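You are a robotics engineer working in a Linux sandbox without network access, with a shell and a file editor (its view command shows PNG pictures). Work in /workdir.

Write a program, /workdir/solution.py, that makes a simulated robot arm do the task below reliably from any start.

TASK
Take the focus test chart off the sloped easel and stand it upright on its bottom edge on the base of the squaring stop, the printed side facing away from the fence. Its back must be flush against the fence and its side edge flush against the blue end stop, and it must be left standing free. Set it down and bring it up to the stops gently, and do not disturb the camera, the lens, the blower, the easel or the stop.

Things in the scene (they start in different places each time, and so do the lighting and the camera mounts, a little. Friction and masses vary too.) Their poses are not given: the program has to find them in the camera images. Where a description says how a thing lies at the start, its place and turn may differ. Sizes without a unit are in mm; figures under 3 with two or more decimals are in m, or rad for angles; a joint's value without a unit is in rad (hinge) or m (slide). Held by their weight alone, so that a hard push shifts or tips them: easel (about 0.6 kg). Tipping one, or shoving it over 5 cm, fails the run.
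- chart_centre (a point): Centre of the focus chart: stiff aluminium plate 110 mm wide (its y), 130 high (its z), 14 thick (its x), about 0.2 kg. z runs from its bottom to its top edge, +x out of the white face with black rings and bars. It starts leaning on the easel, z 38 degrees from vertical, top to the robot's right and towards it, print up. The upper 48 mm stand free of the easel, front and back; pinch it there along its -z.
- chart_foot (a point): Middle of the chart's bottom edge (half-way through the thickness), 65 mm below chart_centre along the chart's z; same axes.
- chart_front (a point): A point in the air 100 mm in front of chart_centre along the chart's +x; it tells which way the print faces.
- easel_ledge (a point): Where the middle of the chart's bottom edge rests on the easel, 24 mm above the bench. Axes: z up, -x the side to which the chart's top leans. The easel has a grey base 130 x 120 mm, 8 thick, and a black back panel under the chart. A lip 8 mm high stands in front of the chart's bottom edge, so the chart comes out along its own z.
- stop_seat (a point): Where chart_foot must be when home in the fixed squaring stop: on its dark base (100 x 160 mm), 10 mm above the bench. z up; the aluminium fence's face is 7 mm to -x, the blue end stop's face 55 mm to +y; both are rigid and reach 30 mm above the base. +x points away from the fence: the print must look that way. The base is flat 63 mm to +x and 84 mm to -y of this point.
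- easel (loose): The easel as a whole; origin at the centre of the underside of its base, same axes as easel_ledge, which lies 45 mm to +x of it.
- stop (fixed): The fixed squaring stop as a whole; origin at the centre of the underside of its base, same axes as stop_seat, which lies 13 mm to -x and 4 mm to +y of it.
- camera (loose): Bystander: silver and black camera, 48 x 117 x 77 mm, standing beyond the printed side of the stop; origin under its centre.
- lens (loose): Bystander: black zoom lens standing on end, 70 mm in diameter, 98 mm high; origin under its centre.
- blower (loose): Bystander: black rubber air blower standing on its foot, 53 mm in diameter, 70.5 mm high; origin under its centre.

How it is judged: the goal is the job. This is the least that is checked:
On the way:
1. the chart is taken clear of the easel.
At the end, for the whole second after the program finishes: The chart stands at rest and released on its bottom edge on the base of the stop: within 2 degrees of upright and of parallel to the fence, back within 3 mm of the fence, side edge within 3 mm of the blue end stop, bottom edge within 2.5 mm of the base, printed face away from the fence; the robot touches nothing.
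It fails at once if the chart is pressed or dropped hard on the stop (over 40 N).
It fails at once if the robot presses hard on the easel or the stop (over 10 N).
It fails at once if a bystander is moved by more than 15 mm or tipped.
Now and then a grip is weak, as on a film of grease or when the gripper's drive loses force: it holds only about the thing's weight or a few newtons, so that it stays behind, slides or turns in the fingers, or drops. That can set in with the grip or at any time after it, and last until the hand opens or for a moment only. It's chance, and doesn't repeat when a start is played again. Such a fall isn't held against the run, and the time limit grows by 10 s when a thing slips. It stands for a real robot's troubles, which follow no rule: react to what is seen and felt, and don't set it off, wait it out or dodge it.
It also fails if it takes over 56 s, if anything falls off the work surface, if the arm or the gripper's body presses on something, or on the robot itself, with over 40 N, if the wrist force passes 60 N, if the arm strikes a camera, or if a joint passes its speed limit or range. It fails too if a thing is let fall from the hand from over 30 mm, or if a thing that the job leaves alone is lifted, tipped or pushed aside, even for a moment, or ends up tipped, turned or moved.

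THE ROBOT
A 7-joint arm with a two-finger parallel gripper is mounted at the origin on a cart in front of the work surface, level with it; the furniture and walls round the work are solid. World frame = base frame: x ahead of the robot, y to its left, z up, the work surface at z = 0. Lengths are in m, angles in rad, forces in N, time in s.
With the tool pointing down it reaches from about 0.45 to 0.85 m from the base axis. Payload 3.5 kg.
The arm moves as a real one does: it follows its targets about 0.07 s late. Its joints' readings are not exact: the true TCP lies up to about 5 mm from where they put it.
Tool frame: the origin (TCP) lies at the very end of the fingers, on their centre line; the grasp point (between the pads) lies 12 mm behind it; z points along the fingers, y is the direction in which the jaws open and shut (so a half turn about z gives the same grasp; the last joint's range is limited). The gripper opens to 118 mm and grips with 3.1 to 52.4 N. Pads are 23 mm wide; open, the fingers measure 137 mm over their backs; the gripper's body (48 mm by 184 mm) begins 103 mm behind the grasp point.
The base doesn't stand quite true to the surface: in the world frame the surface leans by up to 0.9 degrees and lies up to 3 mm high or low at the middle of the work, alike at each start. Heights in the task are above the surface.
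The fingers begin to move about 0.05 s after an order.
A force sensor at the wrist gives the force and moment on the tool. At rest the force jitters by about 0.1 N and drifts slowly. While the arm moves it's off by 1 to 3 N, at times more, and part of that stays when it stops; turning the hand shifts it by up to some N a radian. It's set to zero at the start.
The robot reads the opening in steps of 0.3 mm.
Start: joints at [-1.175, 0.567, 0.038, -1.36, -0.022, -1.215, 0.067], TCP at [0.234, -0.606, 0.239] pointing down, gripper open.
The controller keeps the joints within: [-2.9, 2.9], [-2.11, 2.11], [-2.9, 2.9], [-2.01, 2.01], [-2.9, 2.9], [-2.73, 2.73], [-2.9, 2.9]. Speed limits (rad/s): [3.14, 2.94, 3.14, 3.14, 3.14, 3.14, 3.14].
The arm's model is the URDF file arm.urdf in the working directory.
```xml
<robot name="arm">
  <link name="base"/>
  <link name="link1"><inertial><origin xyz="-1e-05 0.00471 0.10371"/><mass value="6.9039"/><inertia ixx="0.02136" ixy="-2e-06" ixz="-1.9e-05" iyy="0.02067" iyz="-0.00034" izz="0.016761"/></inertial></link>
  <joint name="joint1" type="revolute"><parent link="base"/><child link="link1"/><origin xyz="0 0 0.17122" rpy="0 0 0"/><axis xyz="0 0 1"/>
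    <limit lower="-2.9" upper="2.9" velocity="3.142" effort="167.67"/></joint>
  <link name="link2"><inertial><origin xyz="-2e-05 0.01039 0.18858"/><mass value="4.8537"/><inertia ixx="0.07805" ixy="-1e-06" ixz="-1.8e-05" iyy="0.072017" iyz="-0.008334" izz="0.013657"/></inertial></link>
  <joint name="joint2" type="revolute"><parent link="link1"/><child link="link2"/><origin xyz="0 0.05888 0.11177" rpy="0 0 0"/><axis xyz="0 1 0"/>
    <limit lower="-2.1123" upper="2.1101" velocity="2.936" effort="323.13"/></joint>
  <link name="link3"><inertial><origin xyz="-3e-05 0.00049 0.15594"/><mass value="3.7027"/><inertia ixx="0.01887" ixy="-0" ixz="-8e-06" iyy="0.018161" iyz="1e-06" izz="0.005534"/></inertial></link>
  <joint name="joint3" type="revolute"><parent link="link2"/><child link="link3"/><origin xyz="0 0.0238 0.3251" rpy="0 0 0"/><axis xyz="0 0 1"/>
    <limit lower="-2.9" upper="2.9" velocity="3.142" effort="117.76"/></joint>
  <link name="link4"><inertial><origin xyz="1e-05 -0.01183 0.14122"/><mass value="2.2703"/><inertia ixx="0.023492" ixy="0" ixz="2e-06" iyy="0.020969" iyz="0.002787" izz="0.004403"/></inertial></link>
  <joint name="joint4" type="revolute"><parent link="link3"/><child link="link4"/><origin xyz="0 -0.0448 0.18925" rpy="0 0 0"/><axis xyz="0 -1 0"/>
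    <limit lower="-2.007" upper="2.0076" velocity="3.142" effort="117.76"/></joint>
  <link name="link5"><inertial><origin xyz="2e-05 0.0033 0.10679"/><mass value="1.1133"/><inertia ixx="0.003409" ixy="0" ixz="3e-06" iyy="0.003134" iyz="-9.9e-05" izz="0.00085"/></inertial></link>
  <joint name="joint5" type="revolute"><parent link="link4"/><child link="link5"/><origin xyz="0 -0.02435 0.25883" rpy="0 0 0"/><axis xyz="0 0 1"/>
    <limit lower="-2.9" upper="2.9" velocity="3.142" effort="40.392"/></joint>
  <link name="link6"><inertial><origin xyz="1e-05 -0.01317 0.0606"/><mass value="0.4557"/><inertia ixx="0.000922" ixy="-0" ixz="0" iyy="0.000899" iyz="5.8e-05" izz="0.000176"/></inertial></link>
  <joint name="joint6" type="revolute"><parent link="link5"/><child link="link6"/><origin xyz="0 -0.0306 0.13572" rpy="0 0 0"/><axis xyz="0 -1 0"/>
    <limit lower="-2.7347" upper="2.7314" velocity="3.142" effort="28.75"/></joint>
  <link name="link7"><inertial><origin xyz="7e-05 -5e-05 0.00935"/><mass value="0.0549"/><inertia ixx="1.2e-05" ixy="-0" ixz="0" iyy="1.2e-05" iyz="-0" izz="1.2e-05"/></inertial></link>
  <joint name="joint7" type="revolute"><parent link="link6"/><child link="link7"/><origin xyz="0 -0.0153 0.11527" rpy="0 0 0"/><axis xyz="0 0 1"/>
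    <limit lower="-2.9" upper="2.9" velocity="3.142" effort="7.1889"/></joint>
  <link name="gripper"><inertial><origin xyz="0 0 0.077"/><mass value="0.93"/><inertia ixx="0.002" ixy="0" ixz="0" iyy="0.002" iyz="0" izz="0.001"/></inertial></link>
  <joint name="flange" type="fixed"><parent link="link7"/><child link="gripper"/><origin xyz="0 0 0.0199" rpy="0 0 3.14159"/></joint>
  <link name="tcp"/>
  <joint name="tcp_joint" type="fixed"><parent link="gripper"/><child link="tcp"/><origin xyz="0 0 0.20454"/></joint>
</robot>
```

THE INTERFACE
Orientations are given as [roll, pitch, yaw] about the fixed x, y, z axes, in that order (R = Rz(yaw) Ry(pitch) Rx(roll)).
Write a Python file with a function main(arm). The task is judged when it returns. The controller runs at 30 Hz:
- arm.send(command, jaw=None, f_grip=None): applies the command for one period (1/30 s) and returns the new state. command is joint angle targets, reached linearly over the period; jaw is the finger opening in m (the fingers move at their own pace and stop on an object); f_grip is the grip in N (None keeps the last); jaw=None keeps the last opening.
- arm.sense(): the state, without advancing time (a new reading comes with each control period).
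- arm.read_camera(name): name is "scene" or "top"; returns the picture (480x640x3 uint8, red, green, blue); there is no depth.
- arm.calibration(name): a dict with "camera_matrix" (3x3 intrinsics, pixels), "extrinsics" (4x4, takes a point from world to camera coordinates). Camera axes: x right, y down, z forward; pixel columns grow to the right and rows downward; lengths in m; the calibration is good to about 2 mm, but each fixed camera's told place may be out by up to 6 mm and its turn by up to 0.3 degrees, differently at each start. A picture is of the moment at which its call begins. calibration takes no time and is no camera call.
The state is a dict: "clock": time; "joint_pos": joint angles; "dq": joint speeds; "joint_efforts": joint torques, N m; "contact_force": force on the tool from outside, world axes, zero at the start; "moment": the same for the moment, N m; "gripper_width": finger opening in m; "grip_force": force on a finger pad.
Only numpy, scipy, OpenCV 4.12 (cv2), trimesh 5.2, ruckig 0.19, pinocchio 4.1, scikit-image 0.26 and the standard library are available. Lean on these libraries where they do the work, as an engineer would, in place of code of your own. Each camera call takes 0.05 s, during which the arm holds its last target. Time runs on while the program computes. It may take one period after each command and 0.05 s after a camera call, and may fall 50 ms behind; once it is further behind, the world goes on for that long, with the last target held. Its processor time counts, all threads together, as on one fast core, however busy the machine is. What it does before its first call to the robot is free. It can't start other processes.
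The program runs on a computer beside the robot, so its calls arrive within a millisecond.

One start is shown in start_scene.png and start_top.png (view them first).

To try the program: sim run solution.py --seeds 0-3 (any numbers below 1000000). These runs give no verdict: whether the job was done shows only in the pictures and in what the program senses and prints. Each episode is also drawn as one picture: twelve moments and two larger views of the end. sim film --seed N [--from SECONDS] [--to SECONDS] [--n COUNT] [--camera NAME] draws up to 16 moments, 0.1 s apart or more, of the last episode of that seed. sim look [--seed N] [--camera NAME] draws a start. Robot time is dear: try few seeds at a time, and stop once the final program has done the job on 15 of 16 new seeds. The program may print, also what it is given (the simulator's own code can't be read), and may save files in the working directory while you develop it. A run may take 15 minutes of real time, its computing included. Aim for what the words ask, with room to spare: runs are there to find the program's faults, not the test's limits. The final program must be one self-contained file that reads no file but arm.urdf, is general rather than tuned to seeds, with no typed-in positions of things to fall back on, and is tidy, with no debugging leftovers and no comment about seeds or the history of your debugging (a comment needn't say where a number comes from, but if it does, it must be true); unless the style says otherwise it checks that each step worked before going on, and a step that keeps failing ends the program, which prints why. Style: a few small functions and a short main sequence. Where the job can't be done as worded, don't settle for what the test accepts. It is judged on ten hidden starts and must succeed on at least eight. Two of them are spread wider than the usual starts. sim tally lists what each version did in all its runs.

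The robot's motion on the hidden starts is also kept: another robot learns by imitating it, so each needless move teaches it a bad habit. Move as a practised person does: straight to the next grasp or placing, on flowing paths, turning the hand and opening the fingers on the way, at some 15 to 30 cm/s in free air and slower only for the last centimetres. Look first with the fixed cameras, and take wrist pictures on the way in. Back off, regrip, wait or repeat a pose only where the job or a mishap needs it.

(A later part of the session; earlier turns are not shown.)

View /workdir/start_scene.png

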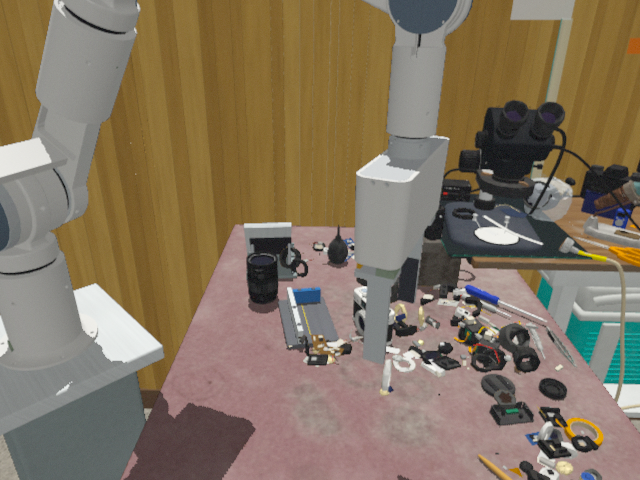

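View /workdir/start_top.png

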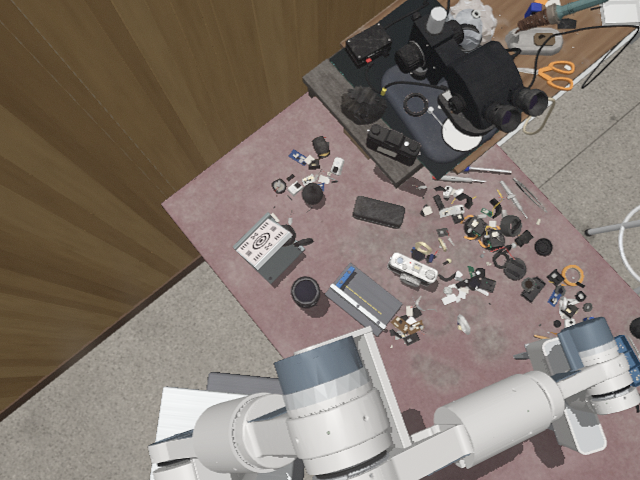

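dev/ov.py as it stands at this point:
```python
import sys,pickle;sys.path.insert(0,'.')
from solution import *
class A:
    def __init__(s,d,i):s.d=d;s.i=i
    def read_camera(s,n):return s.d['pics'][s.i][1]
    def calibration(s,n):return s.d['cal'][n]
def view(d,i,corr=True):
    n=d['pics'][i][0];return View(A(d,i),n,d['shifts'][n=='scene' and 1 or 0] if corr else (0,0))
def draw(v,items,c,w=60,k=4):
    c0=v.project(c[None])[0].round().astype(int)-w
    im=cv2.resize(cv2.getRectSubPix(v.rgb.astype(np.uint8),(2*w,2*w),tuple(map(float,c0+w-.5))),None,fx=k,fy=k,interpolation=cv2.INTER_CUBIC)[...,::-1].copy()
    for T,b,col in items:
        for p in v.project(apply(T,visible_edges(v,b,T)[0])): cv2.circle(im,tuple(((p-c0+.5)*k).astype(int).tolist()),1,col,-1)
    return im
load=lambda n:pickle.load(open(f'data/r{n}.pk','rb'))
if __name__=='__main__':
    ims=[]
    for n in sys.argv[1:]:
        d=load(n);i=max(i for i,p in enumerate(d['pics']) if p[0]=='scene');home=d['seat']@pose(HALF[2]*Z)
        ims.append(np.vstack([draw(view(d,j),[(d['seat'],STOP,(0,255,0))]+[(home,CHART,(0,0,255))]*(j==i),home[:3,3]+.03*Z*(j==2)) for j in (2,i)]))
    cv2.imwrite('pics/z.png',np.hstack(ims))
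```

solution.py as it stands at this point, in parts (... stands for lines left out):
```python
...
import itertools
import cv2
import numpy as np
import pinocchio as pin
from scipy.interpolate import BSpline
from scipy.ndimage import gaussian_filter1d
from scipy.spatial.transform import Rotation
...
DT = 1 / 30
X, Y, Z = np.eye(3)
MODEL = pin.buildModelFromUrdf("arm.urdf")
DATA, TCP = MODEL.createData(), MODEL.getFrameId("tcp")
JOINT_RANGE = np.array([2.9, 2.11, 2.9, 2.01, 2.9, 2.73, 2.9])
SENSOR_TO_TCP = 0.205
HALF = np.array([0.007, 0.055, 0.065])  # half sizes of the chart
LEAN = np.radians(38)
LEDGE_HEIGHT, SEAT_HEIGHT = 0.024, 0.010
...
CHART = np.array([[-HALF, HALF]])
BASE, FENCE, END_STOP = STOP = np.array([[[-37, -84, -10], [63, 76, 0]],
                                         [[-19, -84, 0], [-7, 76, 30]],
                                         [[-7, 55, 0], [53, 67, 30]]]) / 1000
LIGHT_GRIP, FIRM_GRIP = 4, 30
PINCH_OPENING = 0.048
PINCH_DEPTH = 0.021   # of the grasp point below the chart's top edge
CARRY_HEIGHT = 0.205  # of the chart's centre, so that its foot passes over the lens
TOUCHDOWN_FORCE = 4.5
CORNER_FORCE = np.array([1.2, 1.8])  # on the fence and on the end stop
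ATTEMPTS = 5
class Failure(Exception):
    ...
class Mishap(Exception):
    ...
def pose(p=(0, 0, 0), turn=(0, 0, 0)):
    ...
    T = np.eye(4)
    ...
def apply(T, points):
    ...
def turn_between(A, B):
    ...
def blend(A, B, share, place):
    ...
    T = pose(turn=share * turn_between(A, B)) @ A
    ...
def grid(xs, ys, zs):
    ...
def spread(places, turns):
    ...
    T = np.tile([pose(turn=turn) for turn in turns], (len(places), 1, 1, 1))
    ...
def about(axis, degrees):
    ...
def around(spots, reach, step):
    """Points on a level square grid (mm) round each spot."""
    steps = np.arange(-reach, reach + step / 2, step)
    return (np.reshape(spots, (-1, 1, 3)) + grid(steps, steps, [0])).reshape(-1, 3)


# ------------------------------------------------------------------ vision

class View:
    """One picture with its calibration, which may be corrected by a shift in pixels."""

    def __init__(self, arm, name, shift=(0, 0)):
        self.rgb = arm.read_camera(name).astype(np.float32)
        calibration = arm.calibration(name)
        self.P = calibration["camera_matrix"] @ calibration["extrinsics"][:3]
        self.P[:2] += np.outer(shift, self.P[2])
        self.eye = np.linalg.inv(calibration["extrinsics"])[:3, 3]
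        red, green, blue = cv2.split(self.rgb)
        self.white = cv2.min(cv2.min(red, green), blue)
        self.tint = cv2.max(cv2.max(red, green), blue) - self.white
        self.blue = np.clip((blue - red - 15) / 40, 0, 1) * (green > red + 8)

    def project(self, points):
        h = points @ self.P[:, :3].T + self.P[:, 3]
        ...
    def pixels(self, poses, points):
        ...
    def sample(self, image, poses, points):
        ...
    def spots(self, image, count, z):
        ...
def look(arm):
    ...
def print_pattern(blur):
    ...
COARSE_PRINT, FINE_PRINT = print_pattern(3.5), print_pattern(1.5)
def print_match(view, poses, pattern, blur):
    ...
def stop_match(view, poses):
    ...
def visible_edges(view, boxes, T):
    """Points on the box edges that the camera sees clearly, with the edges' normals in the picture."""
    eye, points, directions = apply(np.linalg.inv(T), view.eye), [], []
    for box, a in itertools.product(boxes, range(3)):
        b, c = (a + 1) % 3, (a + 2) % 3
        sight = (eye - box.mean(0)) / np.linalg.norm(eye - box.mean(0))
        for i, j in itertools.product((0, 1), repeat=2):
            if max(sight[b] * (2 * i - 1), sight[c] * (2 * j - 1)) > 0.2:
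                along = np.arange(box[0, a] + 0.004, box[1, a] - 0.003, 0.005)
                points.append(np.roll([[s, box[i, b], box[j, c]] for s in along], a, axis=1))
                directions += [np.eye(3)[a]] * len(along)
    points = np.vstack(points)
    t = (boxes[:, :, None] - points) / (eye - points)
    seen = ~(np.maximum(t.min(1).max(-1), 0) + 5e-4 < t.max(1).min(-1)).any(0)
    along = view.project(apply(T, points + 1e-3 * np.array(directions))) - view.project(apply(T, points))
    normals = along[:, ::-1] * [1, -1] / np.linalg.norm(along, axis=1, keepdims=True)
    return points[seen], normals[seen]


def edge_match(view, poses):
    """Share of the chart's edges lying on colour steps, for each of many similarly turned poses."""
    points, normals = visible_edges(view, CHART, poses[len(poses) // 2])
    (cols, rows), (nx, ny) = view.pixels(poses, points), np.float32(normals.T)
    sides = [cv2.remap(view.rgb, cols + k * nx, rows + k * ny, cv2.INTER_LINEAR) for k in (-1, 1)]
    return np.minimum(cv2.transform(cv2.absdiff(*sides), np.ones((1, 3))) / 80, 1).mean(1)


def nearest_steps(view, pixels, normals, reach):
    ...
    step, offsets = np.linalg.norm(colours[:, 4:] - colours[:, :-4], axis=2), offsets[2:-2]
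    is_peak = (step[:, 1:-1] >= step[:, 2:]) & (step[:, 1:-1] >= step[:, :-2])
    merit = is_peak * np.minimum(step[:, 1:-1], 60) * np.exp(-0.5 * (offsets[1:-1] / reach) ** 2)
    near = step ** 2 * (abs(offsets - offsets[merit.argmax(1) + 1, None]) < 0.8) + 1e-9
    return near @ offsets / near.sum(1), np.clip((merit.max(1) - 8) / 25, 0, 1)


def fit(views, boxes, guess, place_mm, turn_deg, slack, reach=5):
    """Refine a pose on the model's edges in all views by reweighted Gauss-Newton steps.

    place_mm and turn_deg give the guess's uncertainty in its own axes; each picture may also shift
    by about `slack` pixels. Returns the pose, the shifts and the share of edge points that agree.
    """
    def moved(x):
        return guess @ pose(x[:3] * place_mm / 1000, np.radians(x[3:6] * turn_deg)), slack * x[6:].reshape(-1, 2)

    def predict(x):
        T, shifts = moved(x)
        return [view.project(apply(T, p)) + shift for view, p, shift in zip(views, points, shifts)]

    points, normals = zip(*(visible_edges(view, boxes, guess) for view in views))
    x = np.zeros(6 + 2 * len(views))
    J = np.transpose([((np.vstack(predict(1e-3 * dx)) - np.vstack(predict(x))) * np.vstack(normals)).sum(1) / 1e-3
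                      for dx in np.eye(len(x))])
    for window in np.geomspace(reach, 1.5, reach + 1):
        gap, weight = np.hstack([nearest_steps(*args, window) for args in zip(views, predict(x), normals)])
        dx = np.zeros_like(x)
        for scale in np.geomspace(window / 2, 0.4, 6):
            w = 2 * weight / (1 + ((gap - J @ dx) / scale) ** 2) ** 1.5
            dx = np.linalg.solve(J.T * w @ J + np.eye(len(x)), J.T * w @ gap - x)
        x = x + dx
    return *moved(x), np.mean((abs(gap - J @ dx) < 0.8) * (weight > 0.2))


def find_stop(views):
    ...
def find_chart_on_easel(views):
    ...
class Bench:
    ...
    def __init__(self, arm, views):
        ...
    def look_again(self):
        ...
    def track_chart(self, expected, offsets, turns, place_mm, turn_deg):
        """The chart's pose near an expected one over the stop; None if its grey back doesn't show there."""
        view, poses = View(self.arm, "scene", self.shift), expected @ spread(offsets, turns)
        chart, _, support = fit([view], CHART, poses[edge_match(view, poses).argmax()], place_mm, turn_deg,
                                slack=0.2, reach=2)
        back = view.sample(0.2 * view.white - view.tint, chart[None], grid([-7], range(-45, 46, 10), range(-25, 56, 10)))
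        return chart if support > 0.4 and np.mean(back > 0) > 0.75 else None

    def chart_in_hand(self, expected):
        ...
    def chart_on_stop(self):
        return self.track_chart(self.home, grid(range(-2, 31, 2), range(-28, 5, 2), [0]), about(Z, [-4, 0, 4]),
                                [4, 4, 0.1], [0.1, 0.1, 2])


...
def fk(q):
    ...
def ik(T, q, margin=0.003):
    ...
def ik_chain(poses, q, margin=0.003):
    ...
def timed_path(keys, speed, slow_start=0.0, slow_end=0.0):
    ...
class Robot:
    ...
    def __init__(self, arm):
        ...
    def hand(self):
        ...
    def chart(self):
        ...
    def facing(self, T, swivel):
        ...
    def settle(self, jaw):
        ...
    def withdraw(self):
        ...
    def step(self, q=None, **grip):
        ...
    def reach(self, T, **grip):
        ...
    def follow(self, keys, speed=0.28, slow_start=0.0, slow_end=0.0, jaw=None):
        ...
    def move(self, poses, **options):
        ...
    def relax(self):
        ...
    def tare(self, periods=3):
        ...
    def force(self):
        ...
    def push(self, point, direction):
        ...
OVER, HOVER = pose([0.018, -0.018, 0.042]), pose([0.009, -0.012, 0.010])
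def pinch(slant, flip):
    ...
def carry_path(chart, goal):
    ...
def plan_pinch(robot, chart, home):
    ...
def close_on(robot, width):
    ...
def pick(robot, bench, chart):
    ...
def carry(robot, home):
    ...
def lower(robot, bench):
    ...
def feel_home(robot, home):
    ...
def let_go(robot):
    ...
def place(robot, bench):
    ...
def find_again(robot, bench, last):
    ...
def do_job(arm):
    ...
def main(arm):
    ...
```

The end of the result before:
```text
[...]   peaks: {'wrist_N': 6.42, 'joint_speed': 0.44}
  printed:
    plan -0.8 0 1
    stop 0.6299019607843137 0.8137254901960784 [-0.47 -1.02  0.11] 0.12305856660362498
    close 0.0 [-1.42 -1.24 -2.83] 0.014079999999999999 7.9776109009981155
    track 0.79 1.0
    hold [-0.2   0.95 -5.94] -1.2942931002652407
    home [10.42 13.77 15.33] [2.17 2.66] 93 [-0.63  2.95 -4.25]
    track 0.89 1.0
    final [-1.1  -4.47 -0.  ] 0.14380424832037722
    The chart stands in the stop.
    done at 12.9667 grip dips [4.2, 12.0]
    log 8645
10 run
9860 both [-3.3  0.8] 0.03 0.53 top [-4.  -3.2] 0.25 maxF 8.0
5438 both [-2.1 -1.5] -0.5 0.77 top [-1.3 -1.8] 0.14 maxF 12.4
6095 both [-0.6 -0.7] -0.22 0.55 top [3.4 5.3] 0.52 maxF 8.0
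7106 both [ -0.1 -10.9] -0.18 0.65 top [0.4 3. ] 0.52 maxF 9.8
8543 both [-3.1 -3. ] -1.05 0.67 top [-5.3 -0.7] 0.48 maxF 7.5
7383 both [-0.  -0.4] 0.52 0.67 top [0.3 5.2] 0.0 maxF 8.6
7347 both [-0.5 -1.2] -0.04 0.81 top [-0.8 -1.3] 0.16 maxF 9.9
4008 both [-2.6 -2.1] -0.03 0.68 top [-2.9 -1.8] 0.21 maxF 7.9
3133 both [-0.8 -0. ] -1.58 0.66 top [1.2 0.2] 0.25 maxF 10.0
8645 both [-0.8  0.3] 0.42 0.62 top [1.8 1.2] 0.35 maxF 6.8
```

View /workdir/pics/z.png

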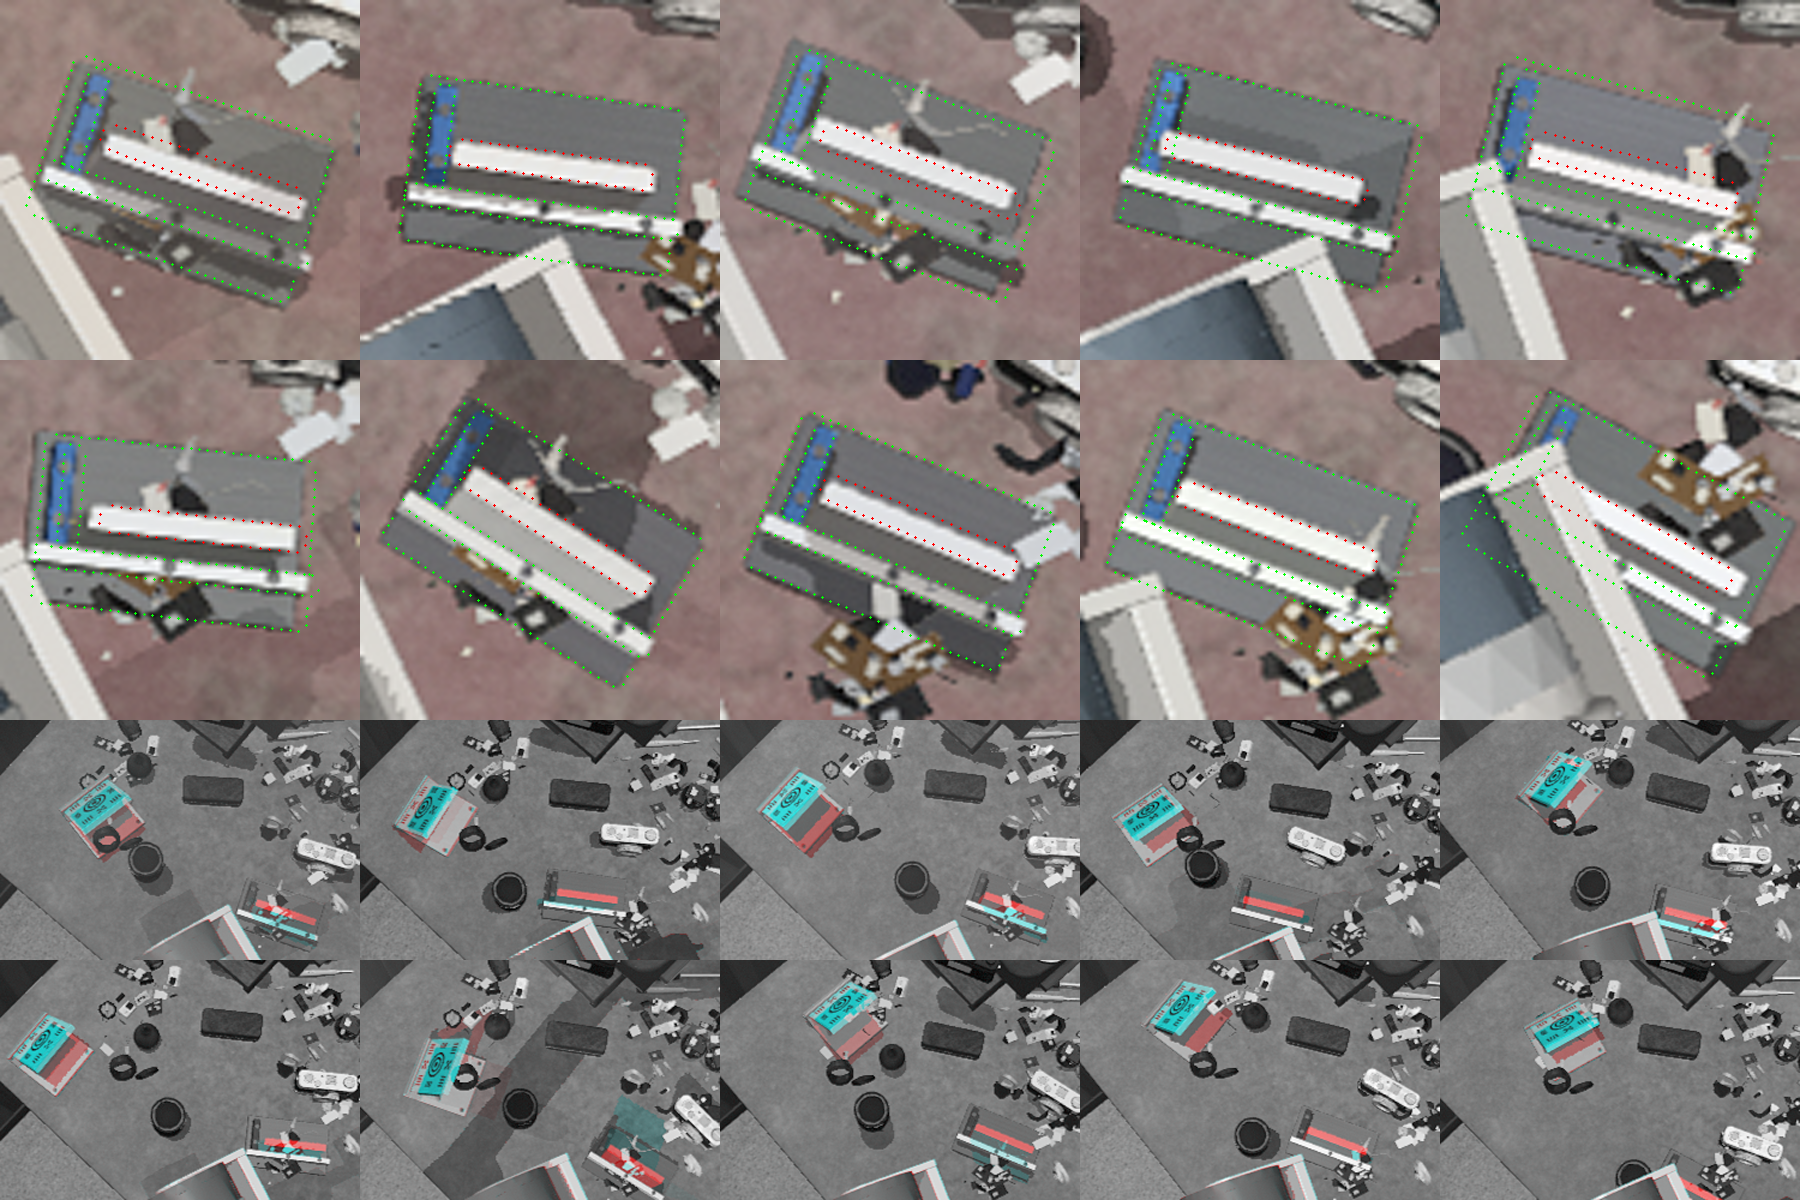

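```bash
cd /workdir; cat > dev/ov2.py <<'E'
import sys;sys.path.insert(0,'dev')
from ov import *
import src
np.set_printoptions(precision=1,suppress=True)
ims=[]
for n in sys.argv[1:]:
    d=load(n);home=d['seat']@pose(HALF[2]*Z);print(n,d['shifts'][1])
    i=[i for i,p in enumerate(d['pics']) if p[0]=='scene'][-2 if n!='5438' else 3]
    B=src.Bench.__new__(src.Bench);B.arm=A(d,i);B.home=home;B.shift=d['shifts'][1];c=B.chart_on_stop()
    ims.append(np.vstack([draw(view(d,3),[(d['seat'],STOP,(0,255,0))],d['seat'][:3,3],48,5),draw(view(d,i),[(d['seat'],STOP,(0,255,0)),(c,CHART,(0,0,255))],home[:3,3],48,5)]))
cv2.imwrite('pics/z.png',np.hstack(ims))
E
python3 dev/ov2.py 7106 5438 9860 7347
```

View /workdir/pics/z.png

```text
7106 [0.9 1.3]
track 0.65 1.0
5438 [-1.4  0.9]
track 0.6 0.9333333333333333
9860 [0.8 1. ]
track 0.56 1.0
7347 [0.5 0.9]
track 0.84 1.0
```

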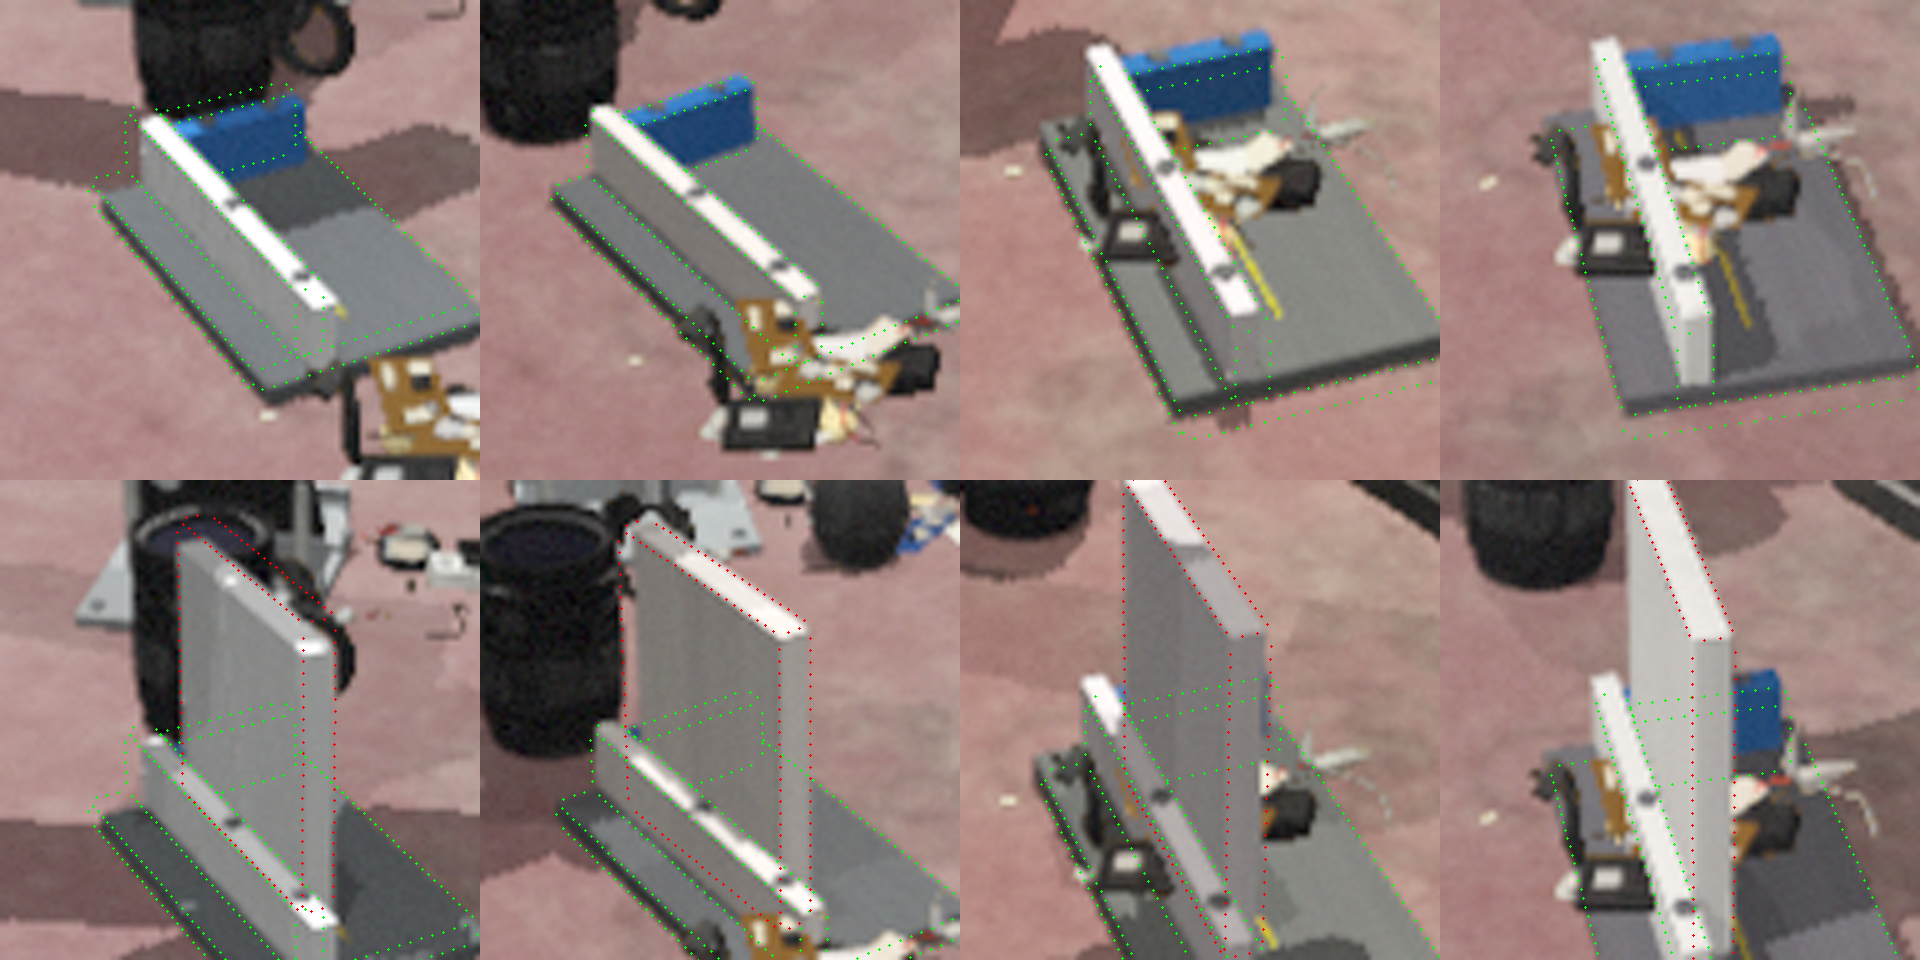

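```bash
cd /workdir; python3 - <<'E'
s=open('dev/src.py').read()
def rep(a,b):
    global s
    assert s.count(a)==1,(s.count(a),a);s=s.replace(a,b)
rep('''    """One picture with its calibration, which may be corrected by a shift in pixels."""

    def __init__(self, arm, name, shift=(0, 0)):
        self.rgb = arm.read_camera(name).astype(np.float32)
''','''    """A picture and its calibration, corrected by `shift` pixels; edges below the height `floor` are ignored."""

    def __init__(self, arm, name, shift=(0, 0), floor=-np.inf):
        self.rgb, self.floor = arm.read_camera(name).astype(np.float32), floor
''')
rep('''(green > red + 8)
''','''(green > red + 8)
        self.grey = np.float32((self.tint < 0.2 * self.white) & (self.white > 50))
        self.fixture = np.maximum(self.grey, self.blue)
''')
rep('''< t.max(1).min(-1)).any(0)
''','''< t.max(1).min(-1)).any(0)
    seen &= apply(T, points)[:, 2] > view.floor
''')
a=s.index('def edge_match');b=s.index('def fit(')
s=s[:a]+'''def edge_strength(view, cols, rows, normals):
    """0 to 1 for a colour step across each pixel's normal, if one side of it is grey or blue."""
    nx, ny = normals

    def across(image, distance):
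        return [cv2.remap(image, np.float32(cols + k * nx), np.float32(rows + k * ny), cv2.INTER_LINEAR)
                for k in (-distance, distance)]

    step = cv2.transform(cv2.absdiff(*across(view.rgb, 0.7)), np.ones((1, 3)))
    return step / (step + 40) * np.maximum(*across(view.fixture, 1.8))


def edge_match(view, poses):
    """How well the chart's edges lie on colour steps, for each of many similarly turned poses."""
    points, normals = visible_edges(view, CHART, poses[len(poses) // 2])
    return edge_strength(view, *view.pixels(poses, points), normals.T).mean(1)


def best_shift(view, pixels, normals, slack):
    """The shift of the picture, within four times `slack` pixels, that best puts edge points on steps."""
    shifts = around([0, 0, 0], 4 * slack, slack / 3)[:, :2] * 1000
    return shifts[edge_strength(view, *(pixels + shifts[:, None]).transpose(2, 0, 1), normals.T).mean(1).argmax()]


def nearest_steps(view, pixels, normals, reach):
    """Distance along each normal to a strong colour step close by, and a weight for it."""
    offsets = np.arange(-reach - 1, reach + 1.01, 0.25)
    line = pixels[:, None] + offsets[:, None] * normals[:, None]
    strength = edge_strength(view, *line.transpose(2, 0, 1), normals.T[..., None])
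    best = (strength * np.exp(-0.5 * (offsets / reach) ** 2)).argmax(1)
    near = strength ** 4 * (abs(offsets - offsets[best, None]) < 1.1) + 1e-9
    return near @ offsets / near.sum(1), np.clip(3 * strength[np.arange(len(best)), best] - 0.6, 0, 1)


'''+s[b:]
rep("turn_deg, slack, reach=5):","turn_deg, slack):")
rep('''    for window in np.geomspace(reach, 1.5, reach + 1):
''','''    x[6:] = np.ravel([best_shift(*args, slack) for args in zip(views, predict(x), normals)]) / slack
    for window in (2.5, 2, 1.5, 1.5):
''')
rep('''        view, poses = View(self.arm, "scene", self.shift), expected @ spread(offsets, turns)
        chart, _, support = fit([view], CHART, poses[edge_match(view, poses).argmax()], place_mm, turn_deg,
                                slack=0.2, reach=2)
        back = view.sample(0.2 * view.white - view.tint, chart[None], grid([-7], range(-45, 46, 10), range(-25, 56, 10)))
        print("track", round(support, 2), np.mean(back > 0))  # DEV
        return chart if support > 0.4 and np.mean(back > 0) > 0.75 else None
''','''        view = View(self.arm, "scene", self.shift, floor=SEAT_HEIGHT + FENCE[1, 2] + 0.01)
        poses = expected @ spread(offsets, turns)
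        chart, _, support = fit([view], CHART, poses[edge_match(view, poses).argmax()], place_mm, turn_deg, slack=0.2)
        grey = view.sample(view.grey, chart[None], grid([-7], range(-45, 46, 10), range(-25, 56, 10))).mean()
        print("track", round(support, 2), round(float(grey), 2), end=" ")  # DEV
        return chart if support > 0.4 and grey > 0.75 else None
''')
rep("range(-2, 31, 2), range(-28, 5, 2), [0]), about(Z, [-4, 0, 4])","range(-6, 31, 2), range(-28, 9, 3), [0]), about(Z, [-4, 0, 4])")
open('dev/src.py','w').write(s)
E
cat > dev/reg.py <<'E'
import sys,glob,time,pickle;sys.path.insert(0,'dev')
from src import *
np.set_printoptions(precision=1,suppress=True)
class A:
    def __init__(s,d,i):s.d=d;s.i=i
    def read_camera(s,n):
        assert s.d['pics'][s.i][0]==n;s.i+=1;return s.d['pics'][s.i-1][1]
    def calibration(s,n):return s.d['cal'][n]
def draw(v,items,c,w=48,k=2.5):
    c0=v.project(c[None])[0].round().astype(int)-w
    im=cv2.resize(cv2.getRectSubPix(v.rgb.astype(np.uint8),(2*w,2*w),tuple(map(float,c0+w-.5))),None,fx=k,fy=k,interpolation=cv2.INTER_CUBIC)[...,::-1].copy()
    for T,b,col in items:
        if T is not None:
            for p in v.project(apply(T,visible_edges(v,b,T)[0])): cv2.circle(im,tuple(((p-c0+.5)*k).astype(int).tolist()),1,col,-1)
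    return im
ims=[]
for f in sorted(glob.glob('data/r*.pk'))+sorted(glob.glob('data/old/r*.pk')):
    d=pickle.load(open(f,'rb'));a=A(d,0);t=time.process_time();V=look(a);B=Bench(a,V);c=find_chart_on_easel(V);t=time.process_time()-t
    print(f[-8:-3],f'{t:.2f}s chart',round(fit(V,CHART,c,[4,6,4],[1,.4,1.2],1.8)[2],2),'sup',round(B.support,2),B.shift,end=' ')
    if 'old' not in f:B.look_again()
    else:print()
    L=d['log'];last=None
    for i,p in enumerate(d['pics']):
        if p[0]!='scene' or i<2:continue
        j=max(j for j,l in enumerate(L) if l['clock']<=p[2]['clock']);tag=L[j]['tag'];a.i=i
        if tag=='let_go' and L[j]['gripper_width']>.04 and L[j-30]['tag'] in('feel_home','let_go'):
            c=B.chart_on_stop();last=(i,c)
            print('   final',None if c is None else (apply(np.linalg.inv(B.home),c[:3,3])[:2]*1e3,np.degrees(turn_between(B.home,c))[2].round(1)))
        elif tag=='settle' and d['pics'][i-1][0]=='top':
            a.i=i-1;V2=look(a);print('   again',fit(V2,CHART,find_chart_on_easel(V),[4,6,4],[1,.4,1.2],1.8)[2],B.__class__.chart_on_stop(type('x',(),dict(track_chart=lambda s,*k:Bench.track_chart(s,*k),arm=A(d,i),shift=B.shift,home=B.home))()) is not None)
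    if last:
        a.i=last[0];ims.append(draw(View(a,'scene',B.shift),[(B.home@pose(-.065*Z),STOP,(0,255,0)),(last[1],CHART,(0,0,255))],B.home[:3,3]-.01*Z,60,2.6))
L=ims+[ims[0]*0]*(-len(ims)%6);cv2.imwrite('pics/z.png',np.vstack([np.hstack(L[i:i+6]) for i in range(0,len(L),6)]))
E
OMP_NUM_THREADS=1 python3 dev/reg.py
```

View /workdir/pics/z.png

```text
r3133 0.41s chart 0.94 sup 0.8 [-1.3  1. ] stop 0.7966101694915254 0.7542372881355932 [-0.8 -0.   0.2] 0.3977426228905636
track 0.88 1.0    final (array([-2.4, -2.3]), np.float64(-1.2))
r4008 0.41s chart 0.91 sup 0.81 [-0.   1.2] stop 0.8114406779661016 0.8559322033898306 [ 0.5  0.6 -0.1] 0.004719959164811071
track 0.91 1.0    final (array([-2.8, -3.2]), np.float64(-0.5))
r5438 0.37s chart 0.93 sup 0.86 [-1.4  0.9] stop 0.8625792811839323 0.8710359408033826 [ 0.  0. -0.] 0.0047307178670773905
track 0.93 1.0    final (array([-2.5, -3.1]), np.float64(-0.7))
track 0.98 1.0    final (array([-2.4, -3.2]), np.float64(-0.5))
track 0.98 1.0    final (array([-2.3, -3.2]), np.float64(-0.3))
track 0.96 1.0    final (array([-2.5, -3.1]), np.float64(-0.6))
r6095 0.34s chart 0.8 sup 0.87 [-0.9  1.2] stop 0.8713080168776371 0.8839662447257384 [ 0.1  0.2 -0. ] -0.02927962673192997
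track 0.91 1.0    final (array([-0.6, -0.8]), np.float64(-0.4))
r7106 0.39s chart 0.82 sup 0.88 [2.2 3. ] stop 0.8829787234042553 0.8893617021276595 [-0.4 -0.1  0.1] 0.0293679148906582
track 0.21 0.12    again 0.7394636015325671 False
track 0.97 1.0    final (array([-0.4, -0.9]), np.float64(0.8))
track 0.96 1.0    final (array([-0.7, -0.7]), np.float64(0.4))
track 0.92 1.0    final (array([-0.6, -0.6]), np.float64(0.4))
track 0.94 1.0    final (array([-0.7, -0.5]), np.float64(0.3))
r7347 0.39s chart 0.94 sup 0.85 [-0.6 -1.2] stop 0.8535980148883374 0.8759305210918115 [-0.1 -0.2 -0.2] 0.07469824687438398
track 0.85 1.0    final (array([-0.8, -3.4]), np.float64(0.5))
r7383 0.35s chart 0.79 sup 0.88 [0.3 0.4] stop 0.8813559322033898 0.913135593220339 [ 0.4  0.5 -0.1] -0.0197134280169484
track 0.89 1.0    final (array([0.1, 0.9]), np.float64(-0.0))
r8543 0.43s chart 0.9 sup 0.87 [0.8 1.2] stop 0.8683651804670913 0.9067796610169492 [ 0.2 -0.2  0.1] -0.09541209410910363
track 0.87 1.0    final (array([-1.9, -2.9]), np.float64(-1.0))
r8645 0.30s chart 0.75 sup 0.68 [-1.9 -0.7] stop 0.6813725490196079 0.821078431372549 [-0.4 -0.6 -0. ] 0.05119301996987284
track 0.96 0.99    final (array([-1.3, -5.7]), np.float64(-0.1))
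r9860 0.33s chart 0.81 sup 0.86 [-0.3 -1. ] stop 0.8586497890295358 0.8818565400843882 [ 0.2  0.2 -0.2] -0.06474361044745754
track 0.91 1.0    final (array([-1.8, -3.6]), np.float64(-0.8))
r1642 0.37s chart 0.87 sup 0.86 [-0.7 -0.5] 
track 0.3 0.46    again 0.5683760683760684 False
r2175 0.39s chart 0.84 sup 0.83 [-0.1  0.3] 
track 0.23 0.14    again 0.41379310344827586 False
r3069 0.42s chart 0.88 sup 0.87 [0.2 0.1] 
track 0.26 0.23    again 0.8376068376068376 False
track 0.99 1.0    final (array([-1.9, -1. ]), np.float64(-0.8))
r3980 0.41s chart 0.83 sup 0.76 [-0.9  0.3] 
track 0.91 1.0    final (array([-1.2, -1.6]), np.float64(-0.4))
r5469 0.46s chart 0.86 sup 0.87 [-2.   0.3] 
track 0.98 0.98    final (array([-0.4,  1.8]), np.float64(0.5))
track 0.95 0.99    final (array([-0.8,  3.6]), np.float64(0.7))
r5614 0.42s chart 0.95 sup 0.73 [0.6 1.6] 
track 1.0 1.0    final (array([-1.2, -1.6]), np.float64(-0.4))
r5802 0.38s chart 0.85 sup 0.83 [-0.9  1. ] 
track 0.75 1.0    final (array([-2.1, -3.9]), np.float64(-0.9))
r6504 0.39s chart 0.87 sup 0.85 [-0.1  0.8] 
track 0.97 1.0    final (array([-1.3, -3.6]), np.float64(0.1))
r7986 0.39s chart 0.88 sup 0.85 [1.6 0.6] 
track 0.9 1.0    final (array([-1.2, -3. ]), np.float64(0.3))
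r8118 0.39s chart 0.9 sup 0.84 [-0.7 -0. ] 
track 0.78 1.0    final (array([-1.6,  0.1]), np.float64(-1.1))
r8821 0.38s chart 0.82 sup 0.77 [0.2 0.9] 
track 0.97 1.0    final (array([-1.2, -3.2]), np.float64(-0.6))
r8833 0.45s chart 0.8 sup 0.78 [-1.4  0.5] 
track 0.89 1.0    final (array([ 0.4, -1.8]), np.float64(-0.6))
r9150 0.39s chart 0.93 sup 0.79 [ 0.2 -0.8] 
track 0.95 1.0    final (array([-1.5, -3.4]), np.float64(-0.6))
r9289 0.50s chart 0.85 sup 0.96 [-1.1  0.9] 
track 0.39 0.12    again 0.6837606837606838 False
track 0.24 0.24    again 0.5 False
track 0.21 0.18    again 0.5512820512820513 False
track 0.21 0.17    again 0.5256410256410257 False
track 0.22 0.16    again 0.5213675213675214 False
```

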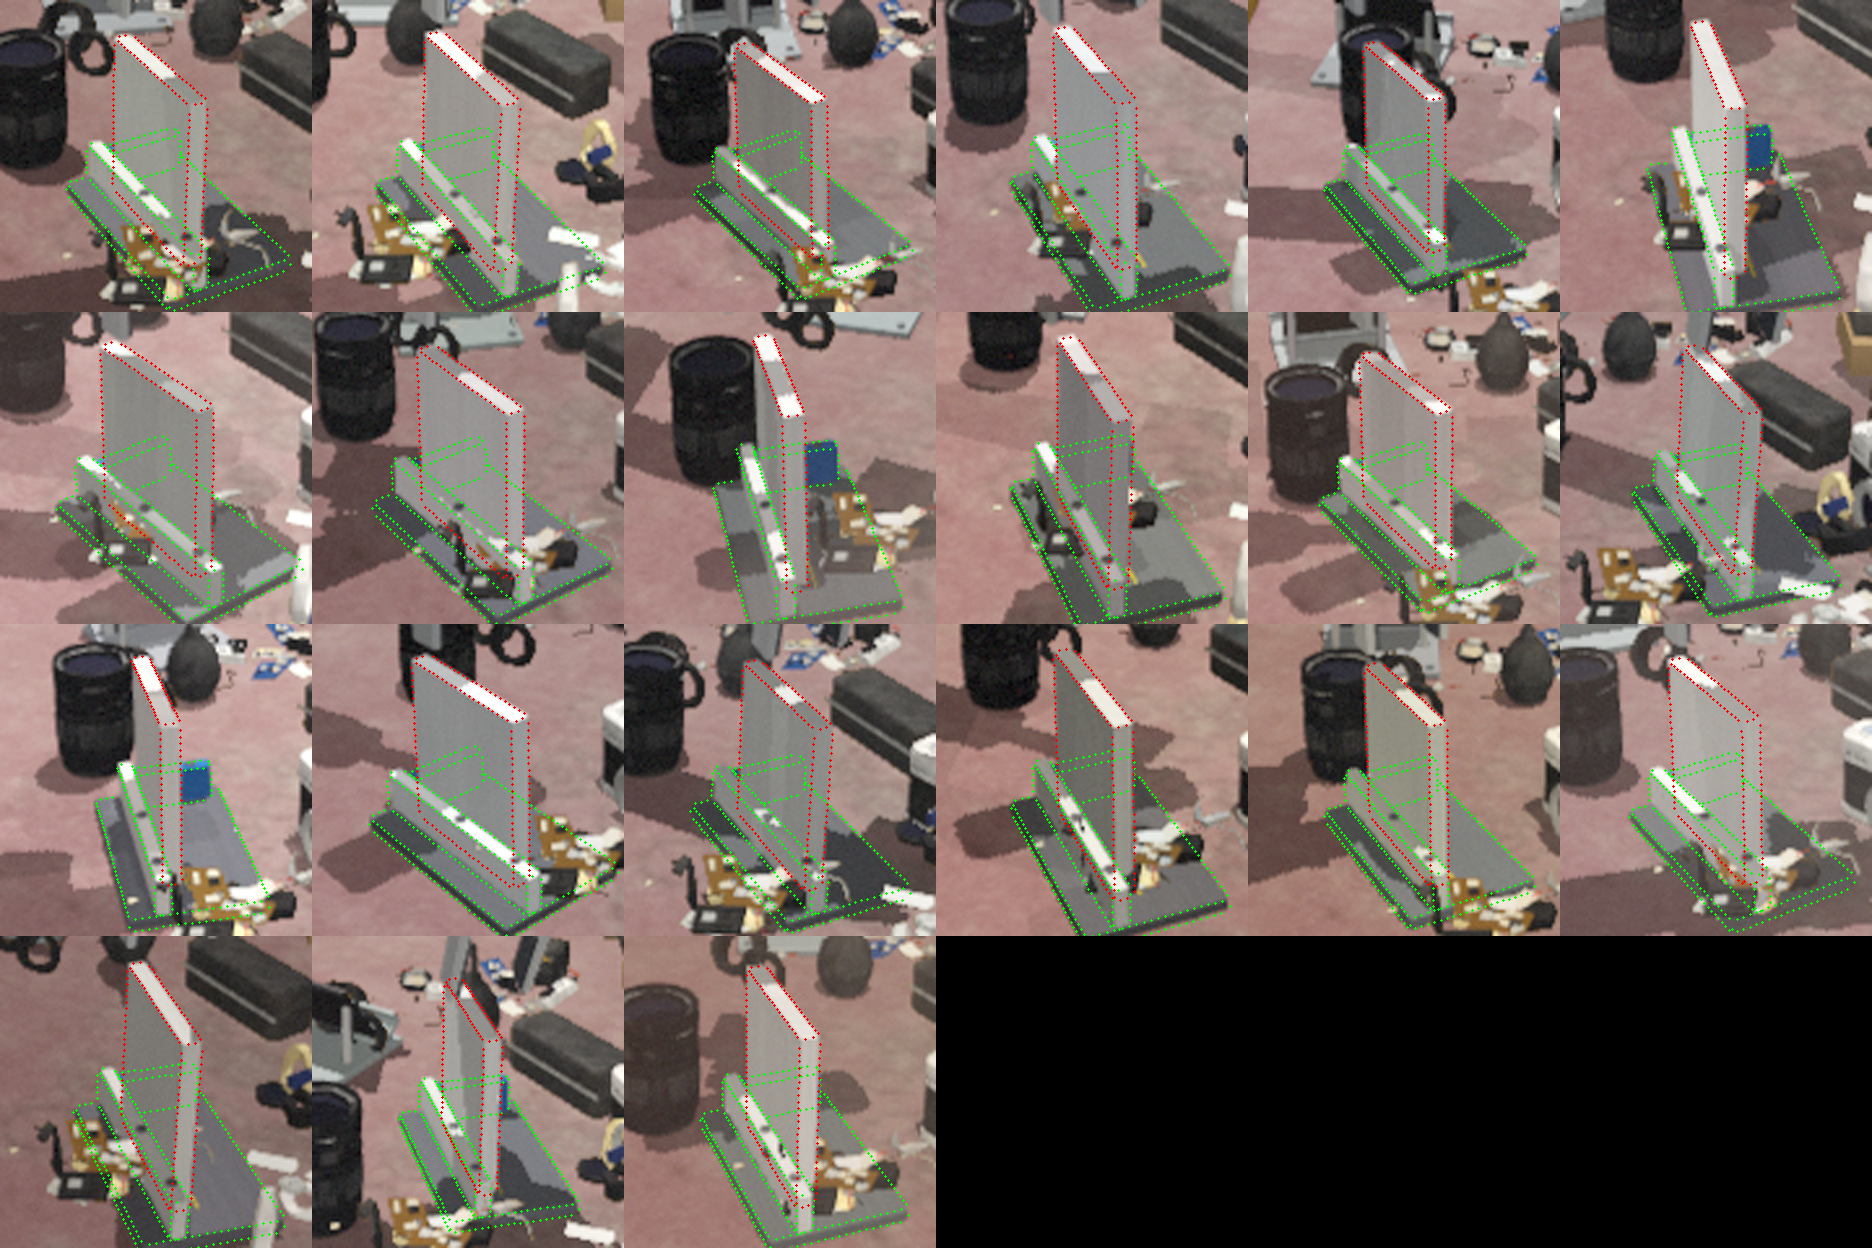

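```bash
cd /workdir; cat > dev/reg2.py <<'E'
s=open('dev/reg.py').read();exec(s[:s.index('ims=[]')])
R=[]
for f in sorted(glob.glob('data/r*.pk'))+sorted(glob.glob('data/old/r*.pk')):
    d=pickle.load(open(f,'rb'));a=A(d,0);V=look(a);B=Bench(a,V);c=find_chart_on_easel(V);L=d['log']
    for i,p in enumerate(d['pics']):
        if p[0]=='top' and i>1 and L[max(j for j,l in enumerate(L) if l['clock']<=p[2]['clock'])]['tag']=='settle':
            a.i=i;V2=look(a);c2,_,s=fit(V2,CHART,c,[4,6,4],[1,.4,1.2],1.8)
            print(f[-8:-3],'again',round(s,2),np.mean(V2[0].sample(V2[0].white,c2[None],grid([7],range(-45,46,5),range(-45,1,5)))<60).round(2), V2[0].sample(V2[0].grey,c2[None],grid([7],range(-45,46,5),range(-45,1,5))).mean().round(2))
    tags=[l['tag'] for l in L]
    if 'let_go' not in tags or tags[tags.index('let_go')-1]!='feel_home' or f[-7:-3] in('6504','9150','5469') and 'old' in f:continue
    k=tags.index('let_go')-1;j=max(j for j in range(k) if tags[j]=='close_on')
    G=np.linalg.inv(c)@L[j]['tcp'];e=np.linalg.inv(B.home)@L[k]['tcp']@np.linalg.inv(G)
    R.append([G[0,3]*1e3,e[1,3]*1e3,e[2,3]*1e3,e[0,3]*1e3+G[0,3]*-1e3])
R=np.array(R);print(R.T,R.mean(0),R.std(0))
E
OMP_NUM_THREADS=1 python3 dev/reg2.py
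```

```text
r7106 again 0.74 0.01 1.0
r1642 again 0.57 0.67 0.95
r2175 again 0.41 0.74 0.27
r3069 again 0.84 0.02 0.96
r9289 again 0.68 0.79 0.23
r9289 again 0.5 0.66 0.35
r9289 again 0.55 0.6 0.42
r9289 again 0.53 0.74 0.28
r9289 again 0.52 0.73 0.28
[[  3.6   4.    1.2  -5.   -1.8   3.6  -7.2   3.6   4.1   3.8   3.3  -3.3
   -1.3   3.4   0.6  -1.3   5.3  -3.1]
 [  6.9  -0.3  -0.4   2.    5.    6.1  -1.1   8.5   2.2  -1.1   6.7   2.2
    1.5  -1.3   2.8   0.3   7.4   4. ]
 [  2.9  -1.5  -3.2  -7.9 -10.6   2.7 -10.9   3.5   2.5   0.7  -0.2  -8.6
   -2.6  -1.1  -3.6  -2.2   2.7  -5.6]
 [ -9.6 -13.   -5.    7.5   5.2  -9.5  12.4  -6.6  -9.6 -13.9  -4.    5.4
    1.4  -8.3  -2.5  -1.4  -7.7   8.4]] [ 0.8  2.9 -2.4 -2.8] [3.6 3.2 4.6 7.6]
```

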